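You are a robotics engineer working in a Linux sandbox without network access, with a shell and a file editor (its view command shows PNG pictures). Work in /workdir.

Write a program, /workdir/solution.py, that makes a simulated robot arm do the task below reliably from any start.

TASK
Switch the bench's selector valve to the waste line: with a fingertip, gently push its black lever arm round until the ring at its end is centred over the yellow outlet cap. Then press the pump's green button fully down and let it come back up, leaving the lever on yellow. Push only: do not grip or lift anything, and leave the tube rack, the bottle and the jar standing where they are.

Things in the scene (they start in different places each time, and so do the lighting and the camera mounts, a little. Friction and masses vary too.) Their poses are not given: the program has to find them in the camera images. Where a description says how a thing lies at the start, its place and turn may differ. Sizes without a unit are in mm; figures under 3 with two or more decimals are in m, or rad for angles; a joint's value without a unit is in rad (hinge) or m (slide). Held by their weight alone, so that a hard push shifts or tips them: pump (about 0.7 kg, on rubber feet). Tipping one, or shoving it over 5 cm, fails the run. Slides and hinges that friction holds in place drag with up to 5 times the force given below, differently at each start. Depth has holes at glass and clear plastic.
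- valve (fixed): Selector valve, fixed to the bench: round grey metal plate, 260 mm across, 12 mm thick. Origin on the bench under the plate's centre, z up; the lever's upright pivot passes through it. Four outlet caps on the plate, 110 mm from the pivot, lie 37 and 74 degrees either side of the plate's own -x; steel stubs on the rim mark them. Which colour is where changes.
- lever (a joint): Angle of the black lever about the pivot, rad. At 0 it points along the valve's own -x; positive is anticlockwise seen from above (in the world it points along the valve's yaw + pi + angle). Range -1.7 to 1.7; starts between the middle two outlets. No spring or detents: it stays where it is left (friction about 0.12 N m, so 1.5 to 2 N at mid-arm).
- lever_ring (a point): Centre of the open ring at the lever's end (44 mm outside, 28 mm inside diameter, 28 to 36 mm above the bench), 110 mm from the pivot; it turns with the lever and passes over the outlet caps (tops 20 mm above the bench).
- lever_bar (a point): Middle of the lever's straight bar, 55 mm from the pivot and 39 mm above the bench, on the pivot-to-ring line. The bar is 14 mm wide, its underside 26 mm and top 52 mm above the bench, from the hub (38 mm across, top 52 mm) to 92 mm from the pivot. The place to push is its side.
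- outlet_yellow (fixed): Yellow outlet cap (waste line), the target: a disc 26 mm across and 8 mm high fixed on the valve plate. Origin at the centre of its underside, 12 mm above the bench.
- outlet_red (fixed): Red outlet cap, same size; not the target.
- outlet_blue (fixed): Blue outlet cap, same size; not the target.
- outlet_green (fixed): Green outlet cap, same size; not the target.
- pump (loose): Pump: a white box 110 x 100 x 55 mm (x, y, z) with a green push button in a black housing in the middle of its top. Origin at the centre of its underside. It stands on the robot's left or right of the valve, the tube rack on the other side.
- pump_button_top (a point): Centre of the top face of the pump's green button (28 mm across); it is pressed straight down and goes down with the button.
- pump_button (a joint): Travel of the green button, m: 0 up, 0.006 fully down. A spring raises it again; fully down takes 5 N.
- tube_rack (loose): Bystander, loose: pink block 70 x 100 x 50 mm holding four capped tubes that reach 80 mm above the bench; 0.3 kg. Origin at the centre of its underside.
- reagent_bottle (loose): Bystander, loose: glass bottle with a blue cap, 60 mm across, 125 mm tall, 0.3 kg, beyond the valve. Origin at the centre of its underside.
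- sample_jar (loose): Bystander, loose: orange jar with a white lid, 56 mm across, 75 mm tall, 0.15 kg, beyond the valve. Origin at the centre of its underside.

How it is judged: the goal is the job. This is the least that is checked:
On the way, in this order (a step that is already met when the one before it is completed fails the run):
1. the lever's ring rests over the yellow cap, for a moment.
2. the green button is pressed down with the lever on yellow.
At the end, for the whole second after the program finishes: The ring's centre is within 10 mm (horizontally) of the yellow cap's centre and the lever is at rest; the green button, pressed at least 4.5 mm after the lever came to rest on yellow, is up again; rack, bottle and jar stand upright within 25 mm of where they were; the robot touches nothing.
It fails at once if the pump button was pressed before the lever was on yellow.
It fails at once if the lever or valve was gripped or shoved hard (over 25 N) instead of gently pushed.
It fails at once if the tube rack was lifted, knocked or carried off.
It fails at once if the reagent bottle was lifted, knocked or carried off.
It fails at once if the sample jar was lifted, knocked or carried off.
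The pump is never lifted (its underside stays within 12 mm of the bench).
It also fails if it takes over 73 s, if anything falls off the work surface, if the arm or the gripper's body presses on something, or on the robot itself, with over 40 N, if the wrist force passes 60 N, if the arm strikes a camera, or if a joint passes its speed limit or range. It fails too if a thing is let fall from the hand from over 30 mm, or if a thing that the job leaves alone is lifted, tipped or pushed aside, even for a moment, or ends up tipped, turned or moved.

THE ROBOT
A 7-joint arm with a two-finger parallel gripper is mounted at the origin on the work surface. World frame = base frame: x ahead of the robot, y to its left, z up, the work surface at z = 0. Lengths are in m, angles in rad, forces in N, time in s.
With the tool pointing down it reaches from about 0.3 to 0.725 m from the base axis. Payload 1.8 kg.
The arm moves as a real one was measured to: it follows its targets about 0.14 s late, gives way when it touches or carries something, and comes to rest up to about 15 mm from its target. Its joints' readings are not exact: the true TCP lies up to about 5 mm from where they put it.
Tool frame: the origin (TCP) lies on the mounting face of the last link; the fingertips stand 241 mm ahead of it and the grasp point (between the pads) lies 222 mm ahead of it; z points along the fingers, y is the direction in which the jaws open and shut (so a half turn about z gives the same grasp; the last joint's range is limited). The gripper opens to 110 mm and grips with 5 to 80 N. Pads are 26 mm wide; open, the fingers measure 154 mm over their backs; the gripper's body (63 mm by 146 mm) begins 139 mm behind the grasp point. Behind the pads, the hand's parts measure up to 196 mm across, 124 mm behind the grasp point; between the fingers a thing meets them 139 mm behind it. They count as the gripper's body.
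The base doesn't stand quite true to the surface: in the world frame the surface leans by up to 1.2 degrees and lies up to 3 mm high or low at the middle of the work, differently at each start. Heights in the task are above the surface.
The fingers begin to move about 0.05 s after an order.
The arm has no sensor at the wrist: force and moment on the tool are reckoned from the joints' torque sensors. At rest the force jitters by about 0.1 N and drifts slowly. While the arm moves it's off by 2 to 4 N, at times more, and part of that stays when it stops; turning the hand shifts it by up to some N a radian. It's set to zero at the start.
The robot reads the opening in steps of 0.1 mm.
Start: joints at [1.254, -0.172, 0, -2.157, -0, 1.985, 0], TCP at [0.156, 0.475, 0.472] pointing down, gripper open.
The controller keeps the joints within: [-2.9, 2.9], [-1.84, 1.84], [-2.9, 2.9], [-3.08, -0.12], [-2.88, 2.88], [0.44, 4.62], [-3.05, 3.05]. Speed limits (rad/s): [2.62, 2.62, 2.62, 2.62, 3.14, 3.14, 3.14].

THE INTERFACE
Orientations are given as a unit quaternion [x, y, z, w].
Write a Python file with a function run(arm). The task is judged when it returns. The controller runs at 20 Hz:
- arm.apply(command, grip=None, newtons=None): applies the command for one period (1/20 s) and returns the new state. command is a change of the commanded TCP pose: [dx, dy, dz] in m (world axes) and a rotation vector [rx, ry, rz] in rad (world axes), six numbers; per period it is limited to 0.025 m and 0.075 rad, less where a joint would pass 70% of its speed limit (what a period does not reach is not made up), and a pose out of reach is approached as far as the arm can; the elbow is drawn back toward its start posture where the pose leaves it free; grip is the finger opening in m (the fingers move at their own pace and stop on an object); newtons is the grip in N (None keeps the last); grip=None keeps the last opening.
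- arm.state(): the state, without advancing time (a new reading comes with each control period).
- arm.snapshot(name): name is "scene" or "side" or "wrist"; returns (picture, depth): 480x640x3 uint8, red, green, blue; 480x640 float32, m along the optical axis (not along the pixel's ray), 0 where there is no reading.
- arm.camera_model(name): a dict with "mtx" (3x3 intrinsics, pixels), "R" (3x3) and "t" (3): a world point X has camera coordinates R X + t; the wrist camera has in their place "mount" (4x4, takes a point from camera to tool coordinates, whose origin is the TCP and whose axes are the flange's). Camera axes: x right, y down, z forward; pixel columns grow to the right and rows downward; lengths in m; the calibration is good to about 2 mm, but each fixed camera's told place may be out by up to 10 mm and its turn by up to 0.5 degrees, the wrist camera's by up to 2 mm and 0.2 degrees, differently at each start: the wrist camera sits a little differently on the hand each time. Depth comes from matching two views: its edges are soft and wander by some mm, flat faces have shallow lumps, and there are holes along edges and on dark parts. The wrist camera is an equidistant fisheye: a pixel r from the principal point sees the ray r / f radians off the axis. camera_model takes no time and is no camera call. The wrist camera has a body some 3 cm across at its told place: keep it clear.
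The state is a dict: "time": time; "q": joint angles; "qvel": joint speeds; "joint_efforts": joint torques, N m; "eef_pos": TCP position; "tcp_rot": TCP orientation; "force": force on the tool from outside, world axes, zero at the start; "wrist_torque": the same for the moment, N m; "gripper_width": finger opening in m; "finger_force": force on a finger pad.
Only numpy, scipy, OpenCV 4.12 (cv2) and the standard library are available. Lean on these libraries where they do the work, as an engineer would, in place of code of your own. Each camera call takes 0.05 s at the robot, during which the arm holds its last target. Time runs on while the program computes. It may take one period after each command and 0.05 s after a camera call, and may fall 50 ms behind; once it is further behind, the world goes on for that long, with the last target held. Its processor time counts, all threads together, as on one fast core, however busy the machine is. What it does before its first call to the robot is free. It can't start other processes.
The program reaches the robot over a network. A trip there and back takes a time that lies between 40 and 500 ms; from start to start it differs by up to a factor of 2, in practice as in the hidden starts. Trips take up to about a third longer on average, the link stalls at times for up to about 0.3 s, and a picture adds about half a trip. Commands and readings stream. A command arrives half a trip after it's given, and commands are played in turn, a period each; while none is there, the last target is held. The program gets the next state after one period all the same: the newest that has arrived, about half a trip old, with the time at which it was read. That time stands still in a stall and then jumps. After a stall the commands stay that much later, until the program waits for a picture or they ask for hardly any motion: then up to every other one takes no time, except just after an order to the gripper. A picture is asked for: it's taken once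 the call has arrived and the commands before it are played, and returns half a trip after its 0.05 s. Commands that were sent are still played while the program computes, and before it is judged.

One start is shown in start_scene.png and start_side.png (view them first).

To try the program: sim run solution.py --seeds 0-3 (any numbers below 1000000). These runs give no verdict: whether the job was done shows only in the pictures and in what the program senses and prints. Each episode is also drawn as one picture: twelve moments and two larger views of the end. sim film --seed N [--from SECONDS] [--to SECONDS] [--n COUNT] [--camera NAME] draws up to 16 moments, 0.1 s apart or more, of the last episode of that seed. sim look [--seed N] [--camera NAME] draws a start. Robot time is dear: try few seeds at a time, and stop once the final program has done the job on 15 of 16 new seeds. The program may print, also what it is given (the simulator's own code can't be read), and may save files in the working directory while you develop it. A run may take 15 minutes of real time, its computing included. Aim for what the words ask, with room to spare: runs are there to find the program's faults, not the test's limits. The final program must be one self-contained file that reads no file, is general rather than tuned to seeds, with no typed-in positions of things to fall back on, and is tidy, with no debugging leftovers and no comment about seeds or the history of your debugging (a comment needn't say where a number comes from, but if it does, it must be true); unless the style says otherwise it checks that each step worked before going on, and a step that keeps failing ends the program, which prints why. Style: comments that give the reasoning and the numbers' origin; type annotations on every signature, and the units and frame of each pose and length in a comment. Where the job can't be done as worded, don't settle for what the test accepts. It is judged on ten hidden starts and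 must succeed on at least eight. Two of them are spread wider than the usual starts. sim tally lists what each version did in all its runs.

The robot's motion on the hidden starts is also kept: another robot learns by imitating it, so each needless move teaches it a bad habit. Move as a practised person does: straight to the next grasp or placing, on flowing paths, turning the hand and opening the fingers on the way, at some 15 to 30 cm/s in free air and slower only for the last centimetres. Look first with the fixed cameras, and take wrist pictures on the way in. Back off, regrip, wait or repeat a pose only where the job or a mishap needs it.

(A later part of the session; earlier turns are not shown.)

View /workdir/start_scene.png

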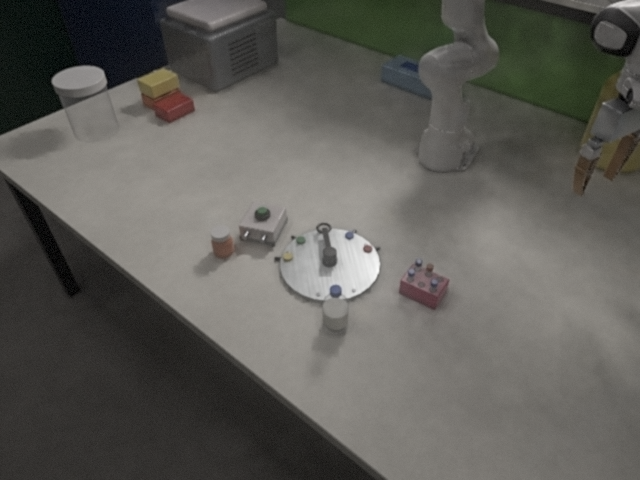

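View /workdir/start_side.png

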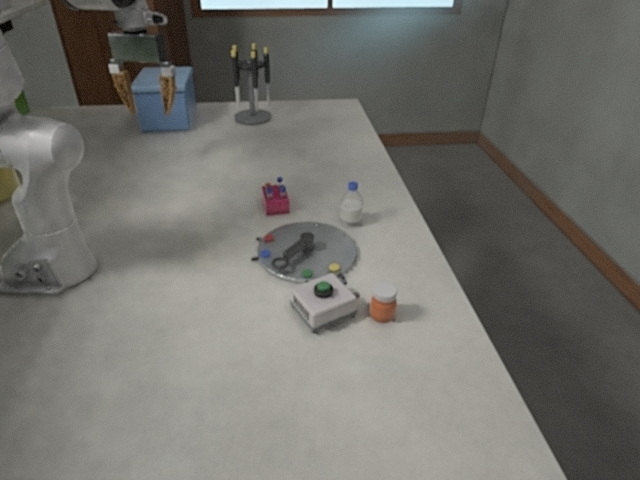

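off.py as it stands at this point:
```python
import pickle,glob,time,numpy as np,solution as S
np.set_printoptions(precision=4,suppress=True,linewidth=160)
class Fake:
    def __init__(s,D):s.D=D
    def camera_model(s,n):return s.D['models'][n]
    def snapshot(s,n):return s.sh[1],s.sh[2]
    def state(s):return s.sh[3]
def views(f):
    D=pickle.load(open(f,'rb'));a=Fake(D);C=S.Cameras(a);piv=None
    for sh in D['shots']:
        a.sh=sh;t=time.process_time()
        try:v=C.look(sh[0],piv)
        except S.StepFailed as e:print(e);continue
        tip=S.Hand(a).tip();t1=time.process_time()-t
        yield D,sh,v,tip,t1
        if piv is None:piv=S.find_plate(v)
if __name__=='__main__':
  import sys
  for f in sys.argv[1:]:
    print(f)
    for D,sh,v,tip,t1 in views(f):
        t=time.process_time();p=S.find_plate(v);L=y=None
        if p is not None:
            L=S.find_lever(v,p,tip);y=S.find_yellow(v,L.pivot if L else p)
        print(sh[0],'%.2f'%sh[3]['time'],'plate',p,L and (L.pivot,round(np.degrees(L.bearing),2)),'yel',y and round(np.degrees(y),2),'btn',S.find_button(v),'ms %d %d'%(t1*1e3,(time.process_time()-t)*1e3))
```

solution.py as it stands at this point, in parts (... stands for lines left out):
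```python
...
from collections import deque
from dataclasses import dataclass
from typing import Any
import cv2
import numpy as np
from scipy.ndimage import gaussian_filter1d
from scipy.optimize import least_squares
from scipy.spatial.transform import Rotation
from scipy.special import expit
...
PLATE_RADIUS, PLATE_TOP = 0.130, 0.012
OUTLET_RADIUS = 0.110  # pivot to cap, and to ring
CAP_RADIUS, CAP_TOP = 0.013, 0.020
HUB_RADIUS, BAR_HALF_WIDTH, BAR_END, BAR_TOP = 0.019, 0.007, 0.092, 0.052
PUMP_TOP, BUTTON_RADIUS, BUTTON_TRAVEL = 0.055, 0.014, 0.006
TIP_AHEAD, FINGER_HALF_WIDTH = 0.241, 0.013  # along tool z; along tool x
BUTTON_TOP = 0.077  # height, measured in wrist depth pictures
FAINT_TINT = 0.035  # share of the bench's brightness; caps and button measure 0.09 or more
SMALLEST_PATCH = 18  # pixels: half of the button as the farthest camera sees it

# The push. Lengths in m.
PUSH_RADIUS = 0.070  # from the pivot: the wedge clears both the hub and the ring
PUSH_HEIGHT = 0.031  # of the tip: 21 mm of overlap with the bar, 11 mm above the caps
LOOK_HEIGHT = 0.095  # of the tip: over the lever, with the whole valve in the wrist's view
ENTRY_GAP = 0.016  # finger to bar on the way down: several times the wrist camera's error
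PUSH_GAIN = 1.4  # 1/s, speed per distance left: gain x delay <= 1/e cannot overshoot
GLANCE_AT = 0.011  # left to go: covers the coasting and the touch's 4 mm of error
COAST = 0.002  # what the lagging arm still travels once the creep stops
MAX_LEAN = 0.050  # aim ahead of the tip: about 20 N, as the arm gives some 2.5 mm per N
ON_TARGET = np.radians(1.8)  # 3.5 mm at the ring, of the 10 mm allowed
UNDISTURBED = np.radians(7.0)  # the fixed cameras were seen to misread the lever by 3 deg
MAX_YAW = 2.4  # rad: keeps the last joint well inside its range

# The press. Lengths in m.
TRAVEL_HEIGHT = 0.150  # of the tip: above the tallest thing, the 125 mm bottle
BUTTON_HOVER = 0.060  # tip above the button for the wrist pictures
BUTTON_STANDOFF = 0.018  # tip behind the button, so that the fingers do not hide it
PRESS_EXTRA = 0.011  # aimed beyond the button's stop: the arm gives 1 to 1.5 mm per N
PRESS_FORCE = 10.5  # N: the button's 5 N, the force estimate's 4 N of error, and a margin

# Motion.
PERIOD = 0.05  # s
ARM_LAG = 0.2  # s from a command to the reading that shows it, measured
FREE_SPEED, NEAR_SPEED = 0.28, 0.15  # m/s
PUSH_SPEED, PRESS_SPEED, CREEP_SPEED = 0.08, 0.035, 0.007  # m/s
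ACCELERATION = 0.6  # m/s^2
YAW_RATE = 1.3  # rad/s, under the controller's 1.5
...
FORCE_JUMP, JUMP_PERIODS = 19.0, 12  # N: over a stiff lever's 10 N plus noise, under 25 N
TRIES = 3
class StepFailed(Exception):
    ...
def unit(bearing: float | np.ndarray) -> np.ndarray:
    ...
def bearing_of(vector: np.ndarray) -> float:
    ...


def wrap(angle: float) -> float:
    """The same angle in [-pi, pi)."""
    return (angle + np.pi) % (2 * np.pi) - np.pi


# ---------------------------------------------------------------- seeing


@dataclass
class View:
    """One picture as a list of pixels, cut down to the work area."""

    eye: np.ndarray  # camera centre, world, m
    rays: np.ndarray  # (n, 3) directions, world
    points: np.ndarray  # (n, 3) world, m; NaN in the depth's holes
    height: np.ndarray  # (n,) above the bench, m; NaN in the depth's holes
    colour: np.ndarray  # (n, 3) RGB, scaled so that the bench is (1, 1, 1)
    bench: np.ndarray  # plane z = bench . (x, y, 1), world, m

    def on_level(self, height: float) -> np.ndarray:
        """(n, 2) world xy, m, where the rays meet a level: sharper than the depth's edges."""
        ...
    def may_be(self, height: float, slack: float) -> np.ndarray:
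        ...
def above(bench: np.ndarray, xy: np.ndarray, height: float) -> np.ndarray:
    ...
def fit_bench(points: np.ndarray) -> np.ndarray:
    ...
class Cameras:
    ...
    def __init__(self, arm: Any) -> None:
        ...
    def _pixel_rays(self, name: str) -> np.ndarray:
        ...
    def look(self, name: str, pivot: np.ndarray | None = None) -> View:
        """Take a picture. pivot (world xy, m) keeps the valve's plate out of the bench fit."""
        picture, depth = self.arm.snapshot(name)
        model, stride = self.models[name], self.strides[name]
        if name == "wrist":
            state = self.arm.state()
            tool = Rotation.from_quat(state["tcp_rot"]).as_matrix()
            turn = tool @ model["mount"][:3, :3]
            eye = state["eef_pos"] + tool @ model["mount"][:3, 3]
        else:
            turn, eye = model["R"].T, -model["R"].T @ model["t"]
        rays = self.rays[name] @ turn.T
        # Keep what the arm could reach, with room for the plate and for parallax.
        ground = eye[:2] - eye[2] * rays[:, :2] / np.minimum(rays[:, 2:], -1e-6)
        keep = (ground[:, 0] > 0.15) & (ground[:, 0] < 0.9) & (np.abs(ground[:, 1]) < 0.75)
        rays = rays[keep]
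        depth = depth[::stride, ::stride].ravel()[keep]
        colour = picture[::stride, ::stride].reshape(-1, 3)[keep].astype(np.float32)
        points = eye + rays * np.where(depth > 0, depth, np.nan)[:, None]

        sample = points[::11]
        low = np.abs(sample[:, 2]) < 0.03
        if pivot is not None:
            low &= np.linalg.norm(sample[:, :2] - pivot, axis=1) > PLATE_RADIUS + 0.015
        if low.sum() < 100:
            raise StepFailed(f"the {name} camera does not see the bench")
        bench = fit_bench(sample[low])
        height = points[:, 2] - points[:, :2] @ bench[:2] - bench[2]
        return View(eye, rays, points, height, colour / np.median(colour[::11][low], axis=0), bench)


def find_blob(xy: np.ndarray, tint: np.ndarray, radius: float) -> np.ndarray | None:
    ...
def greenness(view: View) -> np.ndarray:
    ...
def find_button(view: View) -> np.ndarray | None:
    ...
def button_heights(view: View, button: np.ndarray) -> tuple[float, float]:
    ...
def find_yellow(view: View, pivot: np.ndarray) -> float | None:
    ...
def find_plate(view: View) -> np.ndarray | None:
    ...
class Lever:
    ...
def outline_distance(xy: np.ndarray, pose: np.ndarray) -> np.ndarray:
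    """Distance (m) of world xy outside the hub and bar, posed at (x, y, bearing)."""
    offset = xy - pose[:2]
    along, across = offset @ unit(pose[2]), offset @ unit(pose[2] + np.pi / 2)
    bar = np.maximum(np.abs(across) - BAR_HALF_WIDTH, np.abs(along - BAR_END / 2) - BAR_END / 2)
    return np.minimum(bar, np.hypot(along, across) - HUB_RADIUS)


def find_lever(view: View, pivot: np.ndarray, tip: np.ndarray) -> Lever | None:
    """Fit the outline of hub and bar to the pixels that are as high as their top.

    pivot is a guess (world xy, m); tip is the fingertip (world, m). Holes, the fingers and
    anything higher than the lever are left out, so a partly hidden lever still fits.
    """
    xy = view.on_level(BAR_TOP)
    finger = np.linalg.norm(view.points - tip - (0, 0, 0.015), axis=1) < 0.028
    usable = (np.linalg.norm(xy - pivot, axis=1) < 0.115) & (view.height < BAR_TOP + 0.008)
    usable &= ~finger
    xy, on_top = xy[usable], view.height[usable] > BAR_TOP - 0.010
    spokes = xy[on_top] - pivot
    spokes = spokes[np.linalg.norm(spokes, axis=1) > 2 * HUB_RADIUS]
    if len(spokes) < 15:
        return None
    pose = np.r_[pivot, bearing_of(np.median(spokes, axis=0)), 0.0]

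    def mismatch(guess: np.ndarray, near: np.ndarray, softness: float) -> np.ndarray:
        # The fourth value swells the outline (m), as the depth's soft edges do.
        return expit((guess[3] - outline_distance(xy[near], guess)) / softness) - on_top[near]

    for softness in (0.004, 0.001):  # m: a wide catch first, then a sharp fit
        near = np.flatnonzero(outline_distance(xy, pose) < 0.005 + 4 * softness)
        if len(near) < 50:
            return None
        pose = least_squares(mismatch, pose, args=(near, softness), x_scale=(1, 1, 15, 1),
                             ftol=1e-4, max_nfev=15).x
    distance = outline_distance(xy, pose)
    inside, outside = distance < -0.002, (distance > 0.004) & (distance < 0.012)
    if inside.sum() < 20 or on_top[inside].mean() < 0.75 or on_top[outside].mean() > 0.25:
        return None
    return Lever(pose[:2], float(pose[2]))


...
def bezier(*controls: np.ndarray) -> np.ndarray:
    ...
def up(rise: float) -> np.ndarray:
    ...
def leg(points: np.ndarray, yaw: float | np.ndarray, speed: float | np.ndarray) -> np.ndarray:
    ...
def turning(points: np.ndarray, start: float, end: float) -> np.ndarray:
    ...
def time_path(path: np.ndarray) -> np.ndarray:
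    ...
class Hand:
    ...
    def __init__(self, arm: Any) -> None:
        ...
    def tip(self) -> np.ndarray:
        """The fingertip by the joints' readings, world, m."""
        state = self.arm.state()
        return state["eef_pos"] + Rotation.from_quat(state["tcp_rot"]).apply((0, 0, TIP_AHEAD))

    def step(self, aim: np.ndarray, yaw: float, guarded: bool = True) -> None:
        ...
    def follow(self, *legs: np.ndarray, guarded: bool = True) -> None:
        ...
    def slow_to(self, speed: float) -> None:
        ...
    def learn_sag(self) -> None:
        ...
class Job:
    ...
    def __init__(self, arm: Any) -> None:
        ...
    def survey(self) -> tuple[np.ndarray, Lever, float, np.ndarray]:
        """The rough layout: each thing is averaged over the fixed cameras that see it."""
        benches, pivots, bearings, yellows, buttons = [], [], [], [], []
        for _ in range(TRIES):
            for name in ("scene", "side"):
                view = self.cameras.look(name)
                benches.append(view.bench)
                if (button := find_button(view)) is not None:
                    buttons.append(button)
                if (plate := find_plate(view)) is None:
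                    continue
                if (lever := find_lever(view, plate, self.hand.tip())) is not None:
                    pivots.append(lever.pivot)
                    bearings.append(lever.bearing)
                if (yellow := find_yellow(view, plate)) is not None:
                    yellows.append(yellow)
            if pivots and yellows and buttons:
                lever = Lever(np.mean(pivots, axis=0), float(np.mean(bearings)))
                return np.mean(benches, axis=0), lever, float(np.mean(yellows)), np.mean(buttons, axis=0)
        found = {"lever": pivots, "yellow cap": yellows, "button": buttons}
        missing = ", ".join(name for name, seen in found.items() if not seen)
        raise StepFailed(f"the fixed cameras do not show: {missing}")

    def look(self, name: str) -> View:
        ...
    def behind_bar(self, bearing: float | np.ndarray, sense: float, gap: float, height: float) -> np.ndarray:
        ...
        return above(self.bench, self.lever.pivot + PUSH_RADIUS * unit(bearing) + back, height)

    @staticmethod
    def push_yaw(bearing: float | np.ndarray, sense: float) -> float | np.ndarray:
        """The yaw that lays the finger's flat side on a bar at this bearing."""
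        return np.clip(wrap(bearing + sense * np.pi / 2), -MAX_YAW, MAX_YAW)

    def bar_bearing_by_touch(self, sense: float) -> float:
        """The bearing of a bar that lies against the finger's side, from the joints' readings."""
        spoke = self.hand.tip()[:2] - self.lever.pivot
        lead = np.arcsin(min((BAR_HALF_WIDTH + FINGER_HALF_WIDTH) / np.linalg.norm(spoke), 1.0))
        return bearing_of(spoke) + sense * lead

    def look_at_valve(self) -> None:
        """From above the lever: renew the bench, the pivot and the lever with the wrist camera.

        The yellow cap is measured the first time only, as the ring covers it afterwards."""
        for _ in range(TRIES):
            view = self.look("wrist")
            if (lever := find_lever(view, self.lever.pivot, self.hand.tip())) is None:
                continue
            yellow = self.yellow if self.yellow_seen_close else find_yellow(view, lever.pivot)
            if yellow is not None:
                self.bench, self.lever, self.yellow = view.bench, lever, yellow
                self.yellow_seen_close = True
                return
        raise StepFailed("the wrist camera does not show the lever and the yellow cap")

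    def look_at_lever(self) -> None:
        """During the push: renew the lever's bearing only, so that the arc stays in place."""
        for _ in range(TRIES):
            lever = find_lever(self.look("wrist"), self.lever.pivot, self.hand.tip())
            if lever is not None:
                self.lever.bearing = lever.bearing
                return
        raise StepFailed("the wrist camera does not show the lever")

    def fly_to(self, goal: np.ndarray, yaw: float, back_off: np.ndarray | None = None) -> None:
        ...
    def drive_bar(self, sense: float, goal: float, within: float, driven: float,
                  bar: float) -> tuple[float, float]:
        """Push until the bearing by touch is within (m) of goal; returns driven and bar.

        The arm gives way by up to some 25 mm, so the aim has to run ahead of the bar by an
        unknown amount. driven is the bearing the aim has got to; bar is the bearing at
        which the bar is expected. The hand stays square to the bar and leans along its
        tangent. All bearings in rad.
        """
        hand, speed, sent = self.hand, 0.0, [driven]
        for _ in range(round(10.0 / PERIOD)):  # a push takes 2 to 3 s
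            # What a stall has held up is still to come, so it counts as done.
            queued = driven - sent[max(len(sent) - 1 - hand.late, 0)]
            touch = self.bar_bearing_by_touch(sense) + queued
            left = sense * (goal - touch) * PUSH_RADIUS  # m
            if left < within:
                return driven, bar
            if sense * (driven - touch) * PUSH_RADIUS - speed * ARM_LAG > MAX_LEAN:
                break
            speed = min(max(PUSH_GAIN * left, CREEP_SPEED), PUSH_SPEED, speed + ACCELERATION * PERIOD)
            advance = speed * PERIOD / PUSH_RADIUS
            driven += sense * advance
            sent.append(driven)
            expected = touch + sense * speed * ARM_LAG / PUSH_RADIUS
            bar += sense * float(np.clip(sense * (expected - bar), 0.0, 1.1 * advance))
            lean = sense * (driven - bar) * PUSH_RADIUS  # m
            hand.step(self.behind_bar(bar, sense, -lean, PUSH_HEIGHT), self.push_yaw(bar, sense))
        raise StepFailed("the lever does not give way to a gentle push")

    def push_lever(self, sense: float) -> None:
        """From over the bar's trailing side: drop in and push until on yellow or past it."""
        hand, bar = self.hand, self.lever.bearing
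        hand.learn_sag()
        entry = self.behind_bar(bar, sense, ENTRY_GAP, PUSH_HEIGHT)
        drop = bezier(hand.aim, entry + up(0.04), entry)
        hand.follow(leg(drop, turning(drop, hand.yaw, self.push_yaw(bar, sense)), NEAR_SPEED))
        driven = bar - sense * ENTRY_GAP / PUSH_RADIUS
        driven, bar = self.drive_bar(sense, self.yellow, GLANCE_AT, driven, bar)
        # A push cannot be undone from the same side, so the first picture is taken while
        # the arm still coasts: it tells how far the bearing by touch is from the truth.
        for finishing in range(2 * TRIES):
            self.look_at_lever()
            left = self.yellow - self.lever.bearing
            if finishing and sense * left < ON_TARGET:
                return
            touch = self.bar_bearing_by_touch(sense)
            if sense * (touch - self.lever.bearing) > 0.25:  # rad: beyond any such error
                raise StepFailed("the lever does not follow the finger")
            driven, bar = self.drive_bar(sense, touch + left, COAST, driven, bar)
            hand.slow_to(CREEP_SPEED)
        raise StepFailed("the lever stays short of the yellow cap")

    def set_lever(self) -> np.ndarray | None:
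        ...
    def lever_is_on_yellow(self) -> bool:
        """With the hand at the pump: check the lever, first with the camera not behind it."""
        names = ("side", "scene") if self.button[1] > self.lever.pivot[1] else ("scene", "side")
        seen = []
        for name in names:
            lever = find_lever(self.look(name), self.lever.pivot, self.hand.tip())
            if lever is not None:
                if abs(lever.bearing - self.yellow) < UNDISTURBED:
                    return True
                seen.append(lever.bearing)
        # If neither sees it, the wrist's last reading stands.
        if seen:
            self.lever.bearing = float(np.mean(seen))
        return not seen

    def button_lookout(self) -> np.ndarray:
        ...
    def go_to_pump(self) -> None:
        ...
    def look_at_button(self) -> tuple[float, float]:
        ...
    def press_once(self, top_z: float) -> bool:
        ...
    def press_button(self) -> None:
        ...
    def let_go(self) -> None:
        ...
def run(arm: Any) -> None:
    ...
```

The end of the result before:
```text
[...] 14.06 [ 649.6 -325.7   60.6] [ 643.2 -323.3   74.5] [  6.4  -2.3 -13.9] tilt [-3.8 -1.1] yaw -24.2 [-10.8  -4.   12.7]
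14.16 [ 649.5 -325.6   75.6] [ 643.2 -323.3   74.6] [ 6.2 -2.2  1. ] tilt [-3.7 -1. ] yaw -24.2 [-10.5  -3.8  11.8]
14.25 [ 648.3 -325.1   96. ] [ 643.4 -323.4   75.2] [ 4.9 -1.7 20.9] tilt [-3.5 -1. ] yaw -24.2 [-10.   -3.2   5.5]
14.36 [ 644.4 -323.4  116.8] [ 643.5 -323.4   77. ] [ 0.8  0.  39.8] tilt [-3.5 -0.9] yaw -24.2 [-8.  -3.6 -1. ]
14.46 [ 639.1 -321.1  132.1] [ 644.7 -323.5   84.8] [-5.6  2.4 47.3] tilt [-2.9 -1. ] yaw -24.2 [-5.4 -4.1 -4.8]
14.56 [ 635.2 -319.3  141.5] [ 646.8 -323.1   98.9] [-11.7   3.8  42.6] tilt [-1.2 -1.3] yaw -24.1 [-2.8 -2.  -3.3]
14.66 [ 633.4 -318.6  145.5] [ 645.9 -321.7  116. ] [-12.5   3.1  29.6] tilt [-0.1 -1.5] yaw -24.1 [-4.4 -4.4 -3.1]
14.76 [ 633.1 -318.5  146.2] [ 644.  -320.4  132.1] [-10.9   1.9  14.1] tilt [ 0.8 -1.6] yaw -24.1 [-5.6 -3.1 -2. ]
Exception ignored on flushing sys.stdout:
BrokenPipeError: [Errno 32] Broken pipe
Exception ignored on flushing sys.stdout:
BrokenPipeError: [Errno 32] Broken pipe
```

```bash
cd /workdir; cat > offs.py <<'E'
import sys,numpy as np,solution as S
from off import *
for f in sys.argv[1:]:
    piv=None;L0=None;o=[]
    for D,sh,v,tip,_ in views(f):
        if piv is None:piv=S.find_plate(v)
        if sh[0]!='wrist' or np.linalg.norm(tip[:2]-piv)>.13:continue
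        L=S.find_lever(v,piv,tip)
        if L0 is None:L0=L;piv=L.pivot;y=S.find_yellow(v,piv);sn=np.sign(y-L.bearing);continue
        sp=tip[:2]-piv;t=S.bearing_of(sp)+sn*np.arcsin(.02/np.linalg.norm(sp))
        o.append('t%.2f left %.1f seen-touch %.1f'%(sh[3]['time'],np.degrees(sn*(y-L.bearing)),np.degrees(sn*(L.bearing-t))))
    print(f,o)
E
python3 offs.py data/run_* old/run_2177*; python3 - <<'E'
import time,pickle,glob,solution as S,off
for D,sh,v,tip,t in off.views(sorted(glob.glob('data/run*'))[0]): print(sh[0],round(t,3),len(v.rays))
E
```

```text
data/run_21788816.pkl ['t6.25 left 2.0 seen-touch 2.1', 't6.62 left -0.0 seen-touch 2.0']
data/run_21794936.pkl ['t6.69 left 0.9 seen-touch 0.6', 't7.06 left -1.9 seen-touch 1.3']
data/run_21795571.pkl ['t7.78 left 8.5 seen-touch -2.2', 't8.92 left -0.3 seen-touch -2.3']
data/run_21796149.pkl ['t7.50 left 6.0 seen-touch -0.4', 't8.62 left 0.4 seen-touch -0.5']
data/run_21796168.pkl ['t7.57 left 4.5 seen-touch -0.9', 't8.91 left -3.1 seen-touch -0.4']
old/run_21770024.pkl ['t6.69 left 6.1 seen-touch -0.4', 't7.79 left -0.5 seen-touch -0.1']
old/run_21770440.pkl ['t6.60 left 4.0 seen-touch 1.5', 't7.31 left -0.6 seen-touch 1.8']
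old/run_21770672.pkl ['t6.16 left -5.0 seen-touch 2.3', 't6.53 left -7.9 seen-touch 3.0', 't10.00 left -7.8 seen-touch -44.9', 't12.72 left -2.9 seen-touch -33.4', 't13.35 left 0.4 seen-touch -33.9']
old/run_21772118.pkl ['t6.30 left 3.5 seen-touch 2.6', 't7.21 left -0.9 seen-touch 2.3']
scene 0.304 114674
side 0.111 111368
wrist 0.035 70633
wrist 0.048 75630
wrist 0.048 75740
side 0.098 111368
wrist 0.047 71288
wrist 0.047 71519
```

```bash
cd /workdir; cat > ed.py <<'E'
s=open('solution.py').read()
def rep(a,b,n=1):
    global s
    assert s.count(a)==n,(a,s.count(a))
    s=s.replace(a,b)
def between(a,b,new):
    global s
    i=s.index(a);j=s.index(b,i) if b else len(s);s=s[:i]+new+s[j:]
rep('''# ---------------------------------------------------------------- seeing''','''def fingertip(state: dict[str, Any]) -> np.ndarray:
    """The fingertip by the joints' readings in this state, world, m."""
    return state["eef_pos"] + Rotation.from_quat(state["tcp_rot"]).apply((0, 0, TIP_AHEAD))


# ---------------------------------------------------------------- seeing''')
between('''        """The fingertip by the joints' readings, world''',"    def step",'''        """The fingertip now, world, m."""
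        return fingertip(self.arm.state())

''')
rep('''(x, y, 1), world, m

''','''(x, y, 1), world, m
    tip: np.ndarray  # the fingertip when the picture was taken, world, m

''')
rep('''        model, stride = self.models[name], self.strides[name]
        if name == "wrist":
            state = self.arm.state()
''','''        state = self.arm.state()  # at once: the arm moves on while the picture is worked on
        model, stride = self.models[name], self.strides[name]
        if name == "wrist":
''')
rep("        return View(eye, rays, points, height, colour / np.median(colour[::11][low], axis=0), bench)","        colour /= np.median(colour[::11][low], axis=0)\n        return View(eye, rays, points, height, colour, bench, fingertip(state))")
rep("pivot: np.ndarray, tip: np.ndarray) -> Lever","pivot: np.ndarray) -> Lever")
rep('''    pivot is a guess (world xy, m); tip is the fingertip (world, m). Holes, the fingers and
    anything higher than the lever are left out, so a partly hidden lever still fits.''','''    pivot is a guess (world xy, m). Holes, the fingers and anything higher than the lever
    are left out, so a partly hidden lever still fits.''')
rep("view.points - tip -","view.points - view.tip -")
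rep("find_lever(view, plate, self.hand.tip())","find_lever(view, plate)")
rep("find_lever(view, self.lever.pivot, self.hand.tip())","find_lever(view, self.lever.pivot)")
rep("find_lever(self.look(name), self.lever.pivot, self.hand.tip())","find_lever(self.look(name), self.lever.pivot)")
between("    def look_at_lever","        raise StepFailed(\"the wrist camera does not show the lever\")",'''    def look_at_lever(self) -> np.ndarray:
        """During the push: renew the lever's bearing only, so that the arc stays in place.

        Returns where the tip was at that moment, world, m."""
        for _ in range(TRIES):
            view = self.look("wrist")
            if (lever := find_lever(view, self.lever.pivot)) is not None:
                self.lever.bearing = lever.bearing
                return view.tip
''')
rep('''    def bar_bearing_by_touch(self, sense: float) -> float:
        """The bearing of a bar that lies against the finger's side, from the joints' readings."""
        spoke = self.hand.tip()[:2]''','''    def bearing_by_touch(self, tip: np.ndarray, sense: float) -> float:
        """The bearing of a bar that lies against the side of a finger at tip (world, m)."""
        spoke = tip[:2]''')
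rep("self.bar_bearing_by_touch(sense) + queued","self.bearing_by_touch(hand.tip(), sense) + queued")
rep("            self.look_at_lever()\n","            touch = self.bearing_by_touch(self.look_at_lever(), sense)\n")
rep("            touch = self.bar_bearing_by_touch(sense)\n","")
rep("PUSH_GAIN = 1.4  # 1/s, speed per distance left: gain x delay <= 1/e cannot overshoot","PUSH_GAIN = 1.15  # 1/s, speed per distance left: 1 / (e x the loaded arm's 0.32 s of delay)")
rep("GLANCE_AT = 0.011","GLANCE_AT = 0.012")
rep("a push takes 2 to 3 s","a push takes about 3 s")
rep("the fixed cameras were seen to misread the lever by 3 deg","the fixed cameras were seen to misread the lever by 5 deg")
rep("PRESS_EXTRA = 0.011  # aimed beyond the button's stop: the arm gives 1 to 1.5 mm per N","PRESS_EXTRA = 0.013  # aimed beyond the button's stop: the arm gives 1 to 2 mm per N")
open('solution.py','w').write(s)
E
python3 ed.py; sed -i 's/find_lever(v,\([a-z]*\),tip)/find_lever(v,\1)/' off.py offs.py marg.py ov.py; mv data/run_* old; cat solution.py rec.txt > dev.py; sim run dev.py --seeds 7,9,11 | grep -v button\ \(; python3 offs.py data/run_*; cat solution.py
```

```text
seed 7: ran (16.17 s, 0.42 s of it while the program computed)
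  peaks (forces smoothed over 0.04 s; joint_speed as a share of its limit): {'wrist_N': 14.85, 'joint_speed': 0.31}
  printed:
    0.60 survey piv [0.5474 0.128 ] lever 171.3 yellow 94.3 btn [ 0.5276 -0.3894] tip [0.1564 0.4751 0.2313] aim-tip [ 0. -0. -0.]
    3.73 look_at_valve piv [0.5563 0.1246] lever 172.04 yellow 93.01 tip [0.4678 0.1017 0.0951] aim-tip [5.  1.3 2.2]
    6.82 look_at_lever piv [0.5563 0.1246] lever 96.59 yellow 93.01 tip [0.528  0.1873 0.0401] aim-tip [14.1  6.1 -1.2]
    7.31 look_at_lever piv [0.5563 0.1246] lever 93.19 yellow 93.01 tip [0.5309 0.1887 0.0401] aim-tip [12.9  5.1 -1.2]
    Pressed with 11 N, 6.8 mm below the button's top as seen.
    Done: the ring is 0.3 mm from the yellow cap's centre and the button is up again.
    data/run_21806615.pkl
seed 9: ran (15.22 s, 0.23 s of it while the program computed)
  peaks (forces smoothed over 0.04 s; joint_speed as a share of its limit): {'wrist_N': 11.73, 'joint_speed': 0.31}
  printed:
    0.47 survey piv [ 0.6254 -0.0577] lever 194.7 yellow 251.8 btn [ 0.6377 -0.3174] tip [0.1564 0.4752 0.2313] aim-tip [-0. -0. -0.]
    3.92 look_at_valve piv [ 0.6325 -0.0646] lever 192.95 yellow 250.48 tip [ 0.5427 -0.0413  0.0863] aim-tip [5.9 0.7 4.4]
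    6.80 look_at_lever piv [ 0.6325 -0.0646] lever 244.17 yellow 250.48 tip [ 0.5866 -0.1174  0.0378] aim-tip [13.3 -9.1 -3.9]
    7.97 look_at_lever piv [ 0.6325 -0.0646] lever 251.04 yellow 250.48 tip [ 0.5923 -0.1219  0.0377] aim-tip [12.4 -7.  -3.9]
    Pressed with 11 N, 7.0 mm below the button's top as seen.
    Done: the ring is 1.1 mm from the yellow cap's centre and the button is up again.
    data/run_21807552.pkl
seed 11: ran (15.92 s, 0.49 s of it while the program computed)
  peaks (forces smoothed over 0.04 s; joint_speed as a share of its limit): {'wrist_N': 16.24, 'joint_speed': 0.29}
  printed:
    0.70 survey piv [0.6183 0.0412] lever 154.8 yellow 191.0 btn [0.4331 0.2042] tip [0.1564 0.4751 0.2313] aim-tip [-0. -0. -0.]
    4.26 look_at_valve piv [0.6205 0.0499] lever 153.84 yellow 189.23 tip [0.5647 0.1    0.0904] aim-tip [5.6 3.6 4.9]
    7.08 look_at_lever piv [0.6205 0.0499] lever 178.00 yellow 189.23 tip [0.5591 0.0677 0.0268] aim-tip [ -8.5 -24.9   1.9]
    8.63 look_at_lever piv [0.6205 0.0499] lever 189.40 yellow 189.23 tip [0.5568 0.055  0.0264] aim-tip [ -3.8 -24.3   2.3]
    Pressed with 11 N, 5.0 mm below the button's top as seen.
    Done: the ring is 0.3 mm from the yellow cap's centre and the button is up again.
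    data/run_21807638.pkl
seed 7 drawn, picture: /workdir/pics/film_20_7.png
seed 9 drawn, picture: /workdir/pics/film_20_9.png
seed 11 drawn, picture: /workdir/pics/film_20_11.png
3 run
data/run_21806615.pkl ['t6.82 left 3.6 seen-touch 0.8', 't7.31 left 0.2 seen-touch 1.6']
data/run_21807552.pkl ['t6.74 left 6.3 seen-touch -0.6', 't7.97 left -0.6 seen-touch -0.5']
data/run_21807638.pkl ['t7.08 left 11.2 seen-touch -4.0', 't8.63 left -0.2 seen-touch -4.2']
"""Push the selector valve's lever onto the yellow outlet, then press the pump's button.

The fixed cameras give a rough layout; wrist pictures, taken where the hand slows down
anyway, give the last millimetres. The shut fingers form a wedge with two flat sides: the
side under the wrist camera pushes the lever, so the fingers never hide it, and the wedge's
edge presses the button.

Lengths are in m, angles in rad, forces in N. Positions are in the world frame unless a
comment says otherwise. A "height" is measured from the bench, which leans a little. A
"bearing" is a direction in the world's xy plane, anticlockwise from +x; the hand's "yaw"
is the bearing of its tool x axis, with the fingers pointing down.
"""
from collections import deque
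from dataclasses import dataclass
from typing import Any

import cv2
import numpy as np
from scipy.ndimage import gaussian_filter1d
from scipy.optimize import least_squares
from scipy.spatial.transform import Rotation
from scipy.special import expit

# Sizes from the task description, m.
PLATE_RADIUS, PLATE_TOP = 0.130, 0.012
OUTLET_RADIUS = 0.110  # pivot to cap, and to ring
CAP_RADIUS, CAP_TOP = 0.013, 0.020
HUB_RADIUS, BAR_HALF_WIDTH, BAR_END, BAR_TOP = 0.019, 0.007, 0.092, 0.052
PUMP_TOP, BUTTON_RADIUS, BUTTON_TRAVEL = 0.055, 0.014, 0.006
TIP_AHEAD, FINGER_HALF_WIDTH = 0.241, 0.013  # along tool z; along tool x
BUTTON_TOP = 0.077  # height, measured in wrist depth pictures

FAINT_TINT = 0.035  # share of the bench's brightness; caps and button measure 0.09 or more
SMALLEST_PATCH = 18  # pixels: half of the button as the farthest camera sees it

# The push. Lengths in m.
PUSH_RADIUS = 0.070  # from the pivot: the wedge clears both the hub and the ring
PUSH_HEIGHT = 0.031  # of the tip: 21 mm of overlap with the bar, 11 mm above the caps
LOOK_HEIGHT = 0.095  # of the tip: over the lever, with the whole valve in the wrist's view
ENTRY_GAP = 0.016  # finger to bar on the way down: several times the wrist camera's error
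PUSH_GAIN = 1.15  # 1/s, speed per distance left: 1 / (e x the loaded arm's 0.32 s of delay)
GLANCE_AT = 0.012  # left to go: covers the coasting and the touch's 4 mm of error
COAST = 0.002  # what the lagging arm still travels once the creep stops
MAX_LEAN = 0.050  # aim ahead of the tip: about 20 N, as the arm gives some 2.5 mm per N
ON_TARGET = np.radians(1.8)  # 3.5 mm at the ring, of the 10 mm allowed
UNDISTURBED = np.radians(7.0)  # the fixed cameras were seen to misread the lever by 5 deg
MAX_YAW = 2.4  # rad: keeps the last joint well inside its range

# The press. Lengths in m.
TRAVEL_HEIGHT = 0.150  # of the tip: above the tallest thing, the 125 mm bottle
BUTTON_HOVER = 0.060  # tip above the button for the wrist pictures
BUTTON_STANDOFF = 0.018  # tip behind the button, so that the fingers do not hide it
PRESS_EXTRA = 0.013  # aimed beyond the button's stop: the arm gives 1 to 2 mm per N
PRESS_FORCE = 10.5  # N: the button's 5 N, the force estimate's 4 N of error, and a margin

# Motion.
PERIOD = 0.05  # s
ARM_LAG = 0.2  # s from a command to the reading that shows it, measured
FREE_SPEED, NEAR_SPEED = 0.28, 0.15  # m/s
PUSH_SPEED, PRESS_SPEED, CREEP_SPEED = 0.08, 0.035, 0.007  # m/s
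ACCELERATION = 0.6  # m/s^2
YAW_RATE = 1.3  # rad/s, under the controller's 1.5
# The force estimate drifts as the hand turns, so only a quick rise means a collision.
FORCE_JUMP, JUMP_PERIODS = 19.0, 12  # N: over a stiff lever's 10 N plus noise, under 25 N
TRIES = 3


class StepFailed(Exception):
    """A step could not be done; the message says why."""


def unit(bearing: float | np.ndarray) -> np.ndarray:
    """Unit xy vector(s) of the bearing(s), rad."""
    return np.stack([np.cos(bearing), np.sin(bearing)], axis=-1)


def bearing_of(vector: np.ndarray) -> float:
    """Bearing of a world vector in [0, 2 pi), which has no jump within the lever's range."""
    return float(np.arctan2(vector[1], vector[0]) % (2 * np.pi))


def wrap(angle: float) -> float:
    """The same angle in [-pi, pi)."""
    return (angle + np.pi) % (2 * np.pi) - np.pi


def fingertip(state: dict[str, Any]) -> np.ndarray:
    """The fingertip by the joints' readings in this state, world, m."""
    return state["eef_pos"] + Rotation.from_quat(state["tcp_rot"]).apply((0, 0, TIP_AHEAD))


# ---------------------------------------------------------------- seeing


@dataclass
class View:
    """One picture as a list of pixels, cut down to the work area."""

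    eye: np.ndarray  # camera centre, world, m
    rays: np.ndarray  # (n, 3) directions, world
    points: np.ndarray  # (n, 3) world, m; NaN in the depth's holes
    height: np.ndarray  # (n,) above the bench, m; NaN in the depth's holes
    colour: np.ndarray  # (n, 3) RGB, scaled so that the bench is (1, 1, 1)
    bench: np.ndarray  # plane z = bench . (x, y, 1), world, m
    tip: np.ndarray  # the fingertip when the picture was taken, world, m

    def on_level(self, height: float) -> np.ndarray:
        """(n, 2) world xy, m, where the rays meet a level: sharper than the depth's edges."""
        normal = np.array([-self.bench[0], -self.bench[1], 1.0])
        reach = (self.bench[2] + height - self.eye @ normal) / (self.rays @ normal)
        return self.eye[:2] + reach[:, None] * self.rays[:, :2]

    def may_be(self, height: float, slack: float) -> np.ndarray:
        """Pixels whose depth does not contradict this height (m); holes pass."""
        return ~(np.abs(self.height - height) > slack)


def above(bench: np.ndarray, xy: np.ndarray, height: float) -> np.ndarray:
    """World point(s), m, at this height over world xy on the bench plane."""
    z = xy @ bench[:2] + bench[2] + height
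    return np.concatenate([xy, np.asarray(z)[..., None]], axis=-1)


def fit_bench(points: np.ndarray) -> np.ndarray:
    """Plane z = p . (x, y, 1) through world points (m) that mostly lie on the bench."""
    design = np.c_[points[:, :2], np.ones(len(points))]
    plane = np.array([0.0, 0.0, np.median(points[:, 2])])
    for band in (0.015, 0.008, 0.005, 0.003, 0.003):  # m, narrowing to the depth's noise
        near = np.abs(design @ plane - points[:, 2]) < band
        plane = np.linalg.lstsq(design[near], points[near, 2], rcond=None)[0]
    return plane


class Cameras:
    """Turns snapshots into Views."""

    def __init__(self, arm: Any) -> None:
        self.arm = arm
        self.models = {name: arm.camera_model(name) for name in ("scene", "side", "wrist")}
        # The wrist camera is so near that every other pixel still gives about 1.4 mm.
        self.strides = {"scene": 1, "side": 1, "wrist": 2}
        self.rays = {name: self._pixel_rays(name) for name in self.models}

    def _pixel_rays(self, name: str) -> np.ndarray:
        """(n, 3) rays of unit depth, camera frame."""
        mtx, stride = self.models[name]["mtx"], self.strides[name]
        rows, columns = np.mgrid[0:480:stride, 0:640:stride].reshape(2, -1)
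        x, y = (columns - mtx[0, 2]) / mtx[0, 0], (rows - mtx[1, 2]) / mtx[1, 1]
        if name == "wrist":  # equidistant fisheye
            off_axis = np.maximum(np.hypot(x, y), 1e-9)
            x, y = np.array([x, y]) * np.tan(off_axis) / off_axis
        return np.c_[x, y, np.ones_like(x)]

    def look(self, name: str, pivot: np.ndarray | None = None) -> View:
        """Take a picture. pivot (world xy, m) keeps the valve's plate out of the bench fit."""
        picture, depth = self.arm.snapshot(name)
        state = self.arm.state()  # at once: the arm moves on while the picture is worked on
        model, stride = self.models[name], self.strides[name]
        if name == "wrist":
            tool = Rotation.from_quat(state["tcp_rot"]).as_matrix()
            turn = tool @ model["mount"][:3, :3]
            eye = state["eef_pos"] + tool @ model["mount"][:3, 3]
        else:
            turn, eye = model["R"].T, -model["R"].T @ model["t"]
        rays = self.rays[name] @ turn.T
        # Keep what the arm could reach, with room for the plate and for parallax.
        ground = eye[:2] - eye[2] * rays[:, :2] / np.minimum(rays[:, 2:], -1e-6)
        keep = (ground[:, 0] > 0.15) & (ground[:, 0] < 0.9) & (np.abs(ground[:, 1]) < 0.75)
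        rays = rays[keep]
        depth = depth[::stride, ::stride].ravel()[keep]
        colour = picture[::stride, ::stride].reshape(-1, 3)[keep].astype(np.float32)
        points = eye + rays * np.where(depth > 0, depth, np.nan)[:, None]

        sample = points[::11]
        low = np.abs(sample[:, 2]) < 0.03
        if pivot is not None:
            low &= np.linalg.norm(sample[:, :2] - pivot, axis=1) > PLATE_RADIUS + 0.015
        if low.sum() < 100:
            raise StepFailed(f"the {name} camera does not see the bench")
        bench = fit_bench(sample[low])
        height = points[:, 2] - points[:, :2] @ bench[:2] - bench[2]
        colour /= np.median(colour[::11][low], axis=0)
        return View(eye, rays, points, height, colour, bench, fingertip(state))


def find_blob(xy: np.ndarray, tint: np.ndarray, radius: float) -> np.ndarray | None:
    """Centre (world xy, m) of the most strongly tinted patch of about this radius (m).

    Glare and distance wash colours out, so the patch is outlined at half its own strength
    and only has to stand out from the picture's noise."""
    xy, tint = xy[tint > FAINT_TINT], tint[tint > FAINT_TINT]
    if len(xy) < SMALLEST_PATCH:
        return None
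    seeds = xy[np.argsort(-tint)[:150]]
    centre = seeds[((np.linalg.norm(seeds[:, None] - xy, axis=2) < radius) @ tint).argmax()]
    for _ in range(3):
        patch = np.linalg.norm(xy - centre, axis=1) < 1.4 * radius
        strength = np.percentile(tint[patch], 80)
        if patch.sum() < SMALLEST_PATCH or strength < 1.5 * FAINT_TINT:
            return None
        centre = xy[patch & (tint > strength / 2)].mean(axis=0)
    return centre


def greenness(view: View) -> np.ndarray:
    """Green's lead over red and blue at each pixel, as a share of the bench's brightness."""
    red, green, blue = view.colour.T
    return green - np.maximum(red, blue)


def find_button(view: View) -> np.ndarray | None:
    """World xy, m, of the button: the green thing at its height (the green cap is lower)."""
    xy = view.on_level(BUTTON_TOP)
    fits = (np.abs(view.height - BUTTON_TOP) < 0.012) & (np.hypot(*xy.T) < 0.8)  # m: in reach
    return find_blob(xy[fits], greenness(view)[fits], BUTTON_RADIUS)


def button_heights(view: View, button: np.ndarray) -> tuple[float, float]:
    """The button top's world z, and how far it stands above the pump's lid, both m."""
    away = np.linalg.norm(view.points[:, :2] - button, axis=1)
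    top = (greenness(view) > FAINT_TINT) & (away < BUTTON_RADIUS + 0.005) & (view.height > PUMP_TOP)
    lid = (away > 0.027) & (away < 0.042) & (np.abs(view.height - PUMP_TOP) < 0.006)
    if top.sum() < 8 or lid.sum() < 30:
        raise StepFailed("the wrist camera cannot measure the button's height")
    proud = np.median(view.height[top]) - np.median(view.height[lid])
    return float(np.median(view.points[top, 2])), float(proud)


def find_yellow(view: View, pivot: np.ndarray) -> float | None:
    """Bearing of the yellow cap from the pivot (world xy, m)."""
    red, green, blue = view.colour.T
    # Blue lags behind both red and green only in yellow; a red-green gap counts against it.
    yellowness = np.minimum(red, green) - blue - np.abs(red - green) / 3
    xy = view.on_level(CAP_TOP) - pivot
    fits = (np.abs(np.hypot(*xy.T) - OUTLET_RADIUS) < 0.025) & view.may_be(CAP_TOP, 0.012)
    cap = find_blob(xy[fits], yellowness[fits], CAP_RADIUS)
    return None if cap is None else bearing_of(cap)


def find_plate(view: View) -> np.ndarray | None:
    """World xy, m, of the place where a plate-sized disc covers most plate-high points."""
    cell = 0.005  # m
    xy = view.points[np.abs(view.height - PLATE_TOP) < 0.005, :2]
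    if len(xy) < 200:
        return None
    corner = xy.min(axis=0)
    cells = ((xy - corner) / cell).astype(int)
< truncated lines 285-441 >
...["time"] - then):
                return

    def learn_sag(self) -> None:
        """At rest in free air: take the gap between aim and tip into the trim."""
        tip = self.tip()
        self.trim += self.aim - tip
        self.aim = tip


# ---------------------------------------------------------------- the job


class Job:
    """The steps of the task, each checked with a picture."""

    def __init__(self, arm: Any) -> None:
        self.cameras = Cameras(arm)
        self.hand = Hand(arm)
        # yellow is the cap's bearing from the pivot; button is world xy, m.
        self.bench, self.lever, self.yellow, self.button = self.survey()
        self.yellow_seen_close = False

    def survey(self) -> tuple[np.ndarray, Lever, float, np.ndarray]:
        """The rough layout: each thing is averaged over the fixed cameras that see it."""
        benches, pivots, bearings, yellows, buttons = [], [], [], [], []
        for _ in range(TRIES):
            for name in ("scene", "side"):
                view = self.cameras.look(name)
                benches.append(view.bench)
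                if (button := find_button(view)) is not None:
                    buttons.append(button)
                if (plate := find_plate(view)) is None:
                    continue
                if (lever := find_lever(view, plate)) is not None:
                    pivots.append(lever.pivot)
                    bearings.append(lever.bearing)
                if (yellow := find_yellow(view, plate)) is not None:
                    yellows.append(yellow)
            if pivots and yellows and buttons:
                lever = Lever(np.mean(pivots, axis=0), float(np.mean(bearings)))
                return np.mean(benches, axis=0), lever, float(np.mean(yellows)), np.mean(buttons, axis=0)
        found = {"lever": pivots, "yellow cap": yellows, "button": buttons}
        missing = ", ".join(name for name, seen in found.items() if not seen)
        raise StepFailed(f"the fixed cameras do not show: {missing}")

    def look(self, name: str) -> View:
        """Take a picture. It waits for all commands to be played, so none is late after it."""
        self.hand.late = 0
        return self.cameras.look(name, self.lever.pivot)

    def behind_bar(self, bearing: float | np.ndarray, sense: float, gap: float, height: float) -> np.ndarray:
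        """Tip position(s), world, m, with the finger's side a gap (m) behind a bar at this
        bearing. sense is +1 for an anticlockwise push and -1 for a clockwise one."""
        back = (BAR_HALF_WIDTH + FINGER_HALF_WIDTH + gap) * unit(bearing - sense * np.pi / 2)
        return above(self.bench, self.lever.pivot + PUSH_RADIUS * unit(bearing) + back, height)

    @staticmethod
    def push_yaw(bearing: float | np.ndarray, sense: float) -> float | np.ndarray:
        """The yaw that lays the finger's flat side on a bar at this bearing."""
        return np.clip(wrap(bearing + sense * np.pi / 2), -MAX_YAW, MAX_YAW)

    def bearing_by_touch(self, tip: np.ndarray, sense: float) -> float:
        """The bearing of a bar that lies against the side of a finger at tip (world, m)."""
        spoke = tip[:2] - self.lever.pivot
        lead = np.arcsin(min((BAR_HALF_WIDTH + FINGER_HALF_WIDTH) / np.linalg.norm(spoke), 1.0))
        return bearing_of(spoke) + sense * lead

    def look_at_valve(self) -> None:
        """From above the lever: renew the bench, the pivot and the lever with the wrist camera.

        The yellow cap is measured the first time only, as the ring covers it afterwards."""
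        for _ in range(TRIES):
            view = self.look("wrist")
            if (lever := find_lever(view, self.lever.pivot)) is None:
                continue
            yellow = self.yellow if self.yellow_seen_close else find_yellow(view, lever.pivot)
            if yellow is not None:
                self.bench, self.lever, self.yellow = view.bench, lever, yellow
                self.yellow_seen_close = True
                return
        raise StepFailed("the wrist camera does not show the lever and the yellow cap")

    def look_at_lever(self) -> np.ndarray:
        """During the push: renew the lever's bearing only, so that the arc stays in place.

        Returns where the tip was at that moment, world, m."""
        for _ in range(TRIES):
            view = self.look("wrist")
            if (lever := find_lever(view, self.lever.pivot)) is not None:
                self.lever.bearing = lever.bearing
                return view.tip
        raise StepFailed("the wrist camera does not show the lever")

    def fly_to(self, goal: np.ndarray, yaw: float, back_off: np.ndarray | None = None) -> None:
        """Arch over the bench to goal (tip, world, m), turning the hand on the way.

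        back_off (world, m) is a step away from the lever, made while starting to rise."""
        hand, legs = self.hand, []
        start = hand.aim
        if back_off is not None:
            # Leave the bar first, and rise clear of it before turning or crossing it.
            clear = above(self.bench, (start + back_off)[:2], BAR_TOP + 0.025)
            legs.append(leg(bezier(start, start + back_off, start + back_off, clear), hand.yaw, NEAR_SPEED))
            start = clear
        # Control points this high keep the middle of the arch above TRAVEL_HEIGHT.
        top = above(self.bench, goal[:2], TRAVEL_HEIGHT + 0.025)[2]
        if np.linalg.norm((goal - start)[:2]) < 0.15:  # a hop that stays over the plate
            top = goal[2] + 0.01
        leave = [start] if start[2] > top else [start, np.r_[start[:2], top]]
        points = bezier(*leave, np.r_[goal[:2], top], goal)
        hand.follow(*legs, leg(points, turning(points, hand.yaw, yaw), FREE_SPEED))

    def drive_bar(self, sense: float, goal: float, within: float, driven: float,
                  bar: float) -> tuple[float, float]:
        """Push until the bearing by touch is within (m) of goal; returns driven and bar.

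        The arm gives way by up to some 25 mm, so the aim has to run ahead of the bar by an
        unknown amount. driven is the bearing the aim has got to; bar is the bearing at
        which the bar is expected. The hand stays square to the bar and leans along its
        tangent. All bearings in rad.
        """
        hand, speed, sent = self.hand, 0.0, [driven]
        for _ in range(round(10.0 / PERIOD)):  # a push takes about 3 s
            # What a stall has held up is still to come, so it counts as done.
            queued = driven - sent[max(len(sent) - 1 - hand.late, 0)]
            touch = self.bearing_by_touch(hand.tip(), sense) + queued
            left = sense * (goal - touch) * PUSH_RADIUS  # m
            if left < within:
                return driven, bar
            if sense * (driven - touch) * PUSH_RADIUS - speed * ARM_LAG > MAX_LEAN:
                break
            speed = min(max(PUSH_GAIN * left, CREEP_SPEED), PUSH_SPEED, speed + ACCELERATION * PERIOD)
            advance = speed * PERIOD / PUSH_RADIUS
            driven += sense * advance
            sent.append(driven)
            expected = touch + sense * speed * ARM_LAG / PUSH_RADIUS
            bar += sense * float(np.clip(sense * (expected - bar), 0.0, 1.1 * advance))
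            lean = sense * (driven - bar) * PUSH_RADIUS  # m
            hand.step(self.behind_bar(bar, sense, -lean, PUSH_HEIGHT), self.push_yaw(bar, sense))
        raise StepFailed("the lever does not give way to a gentle push")

    def push_lever(self, sense: float) -> None:
        """From over the bar's trailing side: drop in and push until on yellow or past it."""
        hand, bar = self.hand, self.lever.bearing
        hand.learn_sag()
        entry = self.behind_bar(bar, sense, ENTRY_GAP, PUSH_HEIGHT)
        drop = bezier(hand.aim, entry + up(0.04), entry)
        hand.follow(leg(drop, turning(drop, hand.yaw, self.push_yaw(bar, sense)), NEAR_SPEED))
        driven = bar - sense * ENTRY_GAP / PUSH_RADIUS
        driven, bar = self.drive_bar(sense, self.yellow, GLANCE_AT, driven, bar)
        # A push cannot be undone from the same side, so the first picture is taken while
        # the arm still coasts: it tells how far the bearing by touch is from the truth.
        for finishing in range(2 * TRIES):
            touch = self.bearing_by_touch(self.look_at_lever(), sense)
            left = self.yellow - self.lever.bearing
            if finishing and sense * left < ON_TARGET:
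                return
            if sense * (touch - self.lever.bearing) > 0.25:  # rad: beyond any such error
                raise StepFailed("the lever does not follow the finger")
            driven, bar = self.drive_bar(sense, touch + left, COAST, driven, bar)
            hand.slow_to(CREEP_SPEED)
        raise StepFailed("the lever stays short of the yellow cap")

    def set_lever(self) -> np.ndarray | None:
        """Bring the ring over yellow; returns the step (world, m) that frees the finger."""
        back_off = None
        for _ in range(TRIES):
            sense = float(np.sign(self.yellow - self.lever.bearing))
            self.fly_to(self.behind_bar(self.lever.bearing, sense, ENTRY_GAP, LOOK_HEIGHT),
                        self.push_yaw(self.lever.bearing, sense), back_off)
            back_off = None
            self.hand.slow_to(0.04)  # m/s: at most 2 mm of travel during the picture
            self.look_at_valve()
            if sense * (self.yellow - self.lever.bearing) > ON_TARGET:
                self.push_lever(sense)
                # Undo the arm's lean as well, or the finger would drag on the bar.
                lean = max((self.hand.aim - self.hand.tip())[:2] @ unit(self.hand.yaw), 0.0)
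                back_off = np.r_[-(lean + ENTRY_GAP) * unit(self.hand.yaw), 0.0]
            # Going round to the other side is only worth it for a clear overshoot.
            if abs(self.yellow - self.lever.bearing) < 2 * ON_TARGET:
                return back_off
        raise StepFailed("the lever keeps ending up beside the yellow cap")

    def lever_is_on_yellow(self) -> bool:
        """With the hand at the pump: check the lever, first with the camera not behind it."""
        names = ("side", "scene") if self.button[1] > self.lever.pivot[1] else ("scene", "side")
        seen = []
        for name in names:
            lever = find_lever(self.look(name), self.lever.pivot)
            if lever is not None:
                if abs(lever.bearing - self.yellow) < UNDISTURBED:
                    return True
                seen.append(lever.bearing)
        # If neither sees it, the wrist's last reading stands.
        if seen:
            self.lever.bearing = float(np.mean(seen))
        return not seen

    def button_lookout(self) -> np.ndarray:
        """Tip position, world, m, from which the wrist camera sees the whole button."""
        behind = self.button - BUTTON_STANDOFF * unit(self.hand.yaw)
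        return above(self.bench, behind, BUTTON_TOP + BUTTON_HOVER)

    def go_to_pump(self) -> None:
        """Set the lever and come to hover over the button with the lever still on yellow."""
        for _ in range(TRIES):
            back_off = self.set_lever()
            self.fly_to(self.button_lookout(), self.hand.yaw, back_off)
            if self.lever_is_on_yellow():
                return
        raise StepFailed("the lever does not stay on yellow")

    def look_at_button(self) -> tuple[float, float]:
        """Renew the button's xy; returns its top's world z and its height over the lid, m."""
        for _ in range(TRIES):
            view = self.look("wrist")
            if (button := find_button(view)) is not None:
                self.button = button
                return button_heights(view, button)
        raise StepFailed("the wrist camera does not show the button")

    def press_once(self, top_z: float) -> bool:
        """Press on the button, whose top is at this world z (m); True if it met its stop.

        The fingers hide the button meanwhile, so the stop is known by feel: more force than
        the spring can give, at about the depth of the button's travel."""
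        hand = self.hand
        hand.learn_sag()
        unloaded = hand.arm.state()["force"][2]
        top = np.r_[self.button, top_z]
        slow_from, bottom = top + up(0.008), top - up(BUTTON_TRAVEL + PRESS_EXTRA)
        hand.follow(leg(bezier(hand.aim, top + up(0.045), top + up(0.03), slow_from), hand.yaw, NEAR_SPEED),
                    leg(bezier(slow_from, bottom), hand.yaw, PRESS_SPEED))
        # Lean in until the force is there: by 1.2 mm a period and 24 mm at most, then hold.
        loads: deque[float] = deque([0.0], maxlen=3)  # N, averaged against the noise
        for period in range(30):
            hand.step(hand.aim - up(0.0012 if period < 20 else 0.0), hand.yaw, guarded=False)
            loads.append(hand.arm.state()["force"][2] - unloaded)
            if np.mean(loads) > PRESS_FORCE:
                break
        depth = top_z - hand.tip()[2]
        print(f"Pressed with {np.mean(loads):.0f} N, {depth * 1000:.1f} mm below the button's top as seen.")
        # Deeper than this, the tip has missed and stands on the housing, 10 mm down.
        return np.mean(loads) > PRESS_FORCE and 0.0 < depth < BUTTON_TRAVEL + 0.004

    def press_button(self) -> None:
        """Press the button to its stop, rise, and see that it has come up again."""
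        hand = self.hand
        top_z, proud_before = self.look_at_button()
        for _ in range(TRIES):
            pressed = self.press_once(top_z)
            straight_up = hand.aim + up(BUTTON_HOVER)  # so as not to drag the pump
            rise = bezier(hand.aim, straight_up, straight_up, self.button_lookout())
            hand.follow(leg(rise, hand.yaw, FREE_SPEED), guarded=False)  # unloading is no collision
            hand.slow_to(0.04)  # m/s
            top_z, proud = self.look_at_button()
            if proud < proud_before - BUTTON_TRAVEL / 2:
                raise StepFailed("the button did not come back up")
            if pressed:
                return
        raise StepFailed("the button does not go fully down")

    def let_go(self) -> None:
        """After a failure: take the load off the fingers and lift them clear."""
        hand = self.hand
        tip = hand.tip()
        clear = np.r_[tip[:2], max(tip[2], TRAVEL_HEIGHT)]
        hand.follow(leg(bezier(hand.aim, tip, tip, clear + up(0.01)), hand.yaw, NEAR_SPEED), guarded=False)


def run(arm: Any) -> None:
    """Do the task, or print why it had to stop."""
    job = None
    try:
        job = Job(arm)
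        job.go_to_pump()
        job.press_button()
        miss = OUTLET_RADIUS * abs(job.lever.bearing - job.yellow)
        print(f"Done: the ring is {miss * 1000:.1f} mm from the yellow cap's centre and the button is up again.")
    except StepFailed as reason:
        print(f"Stopped: {reason}.")
        if job is not None:
            job.let_go()
```

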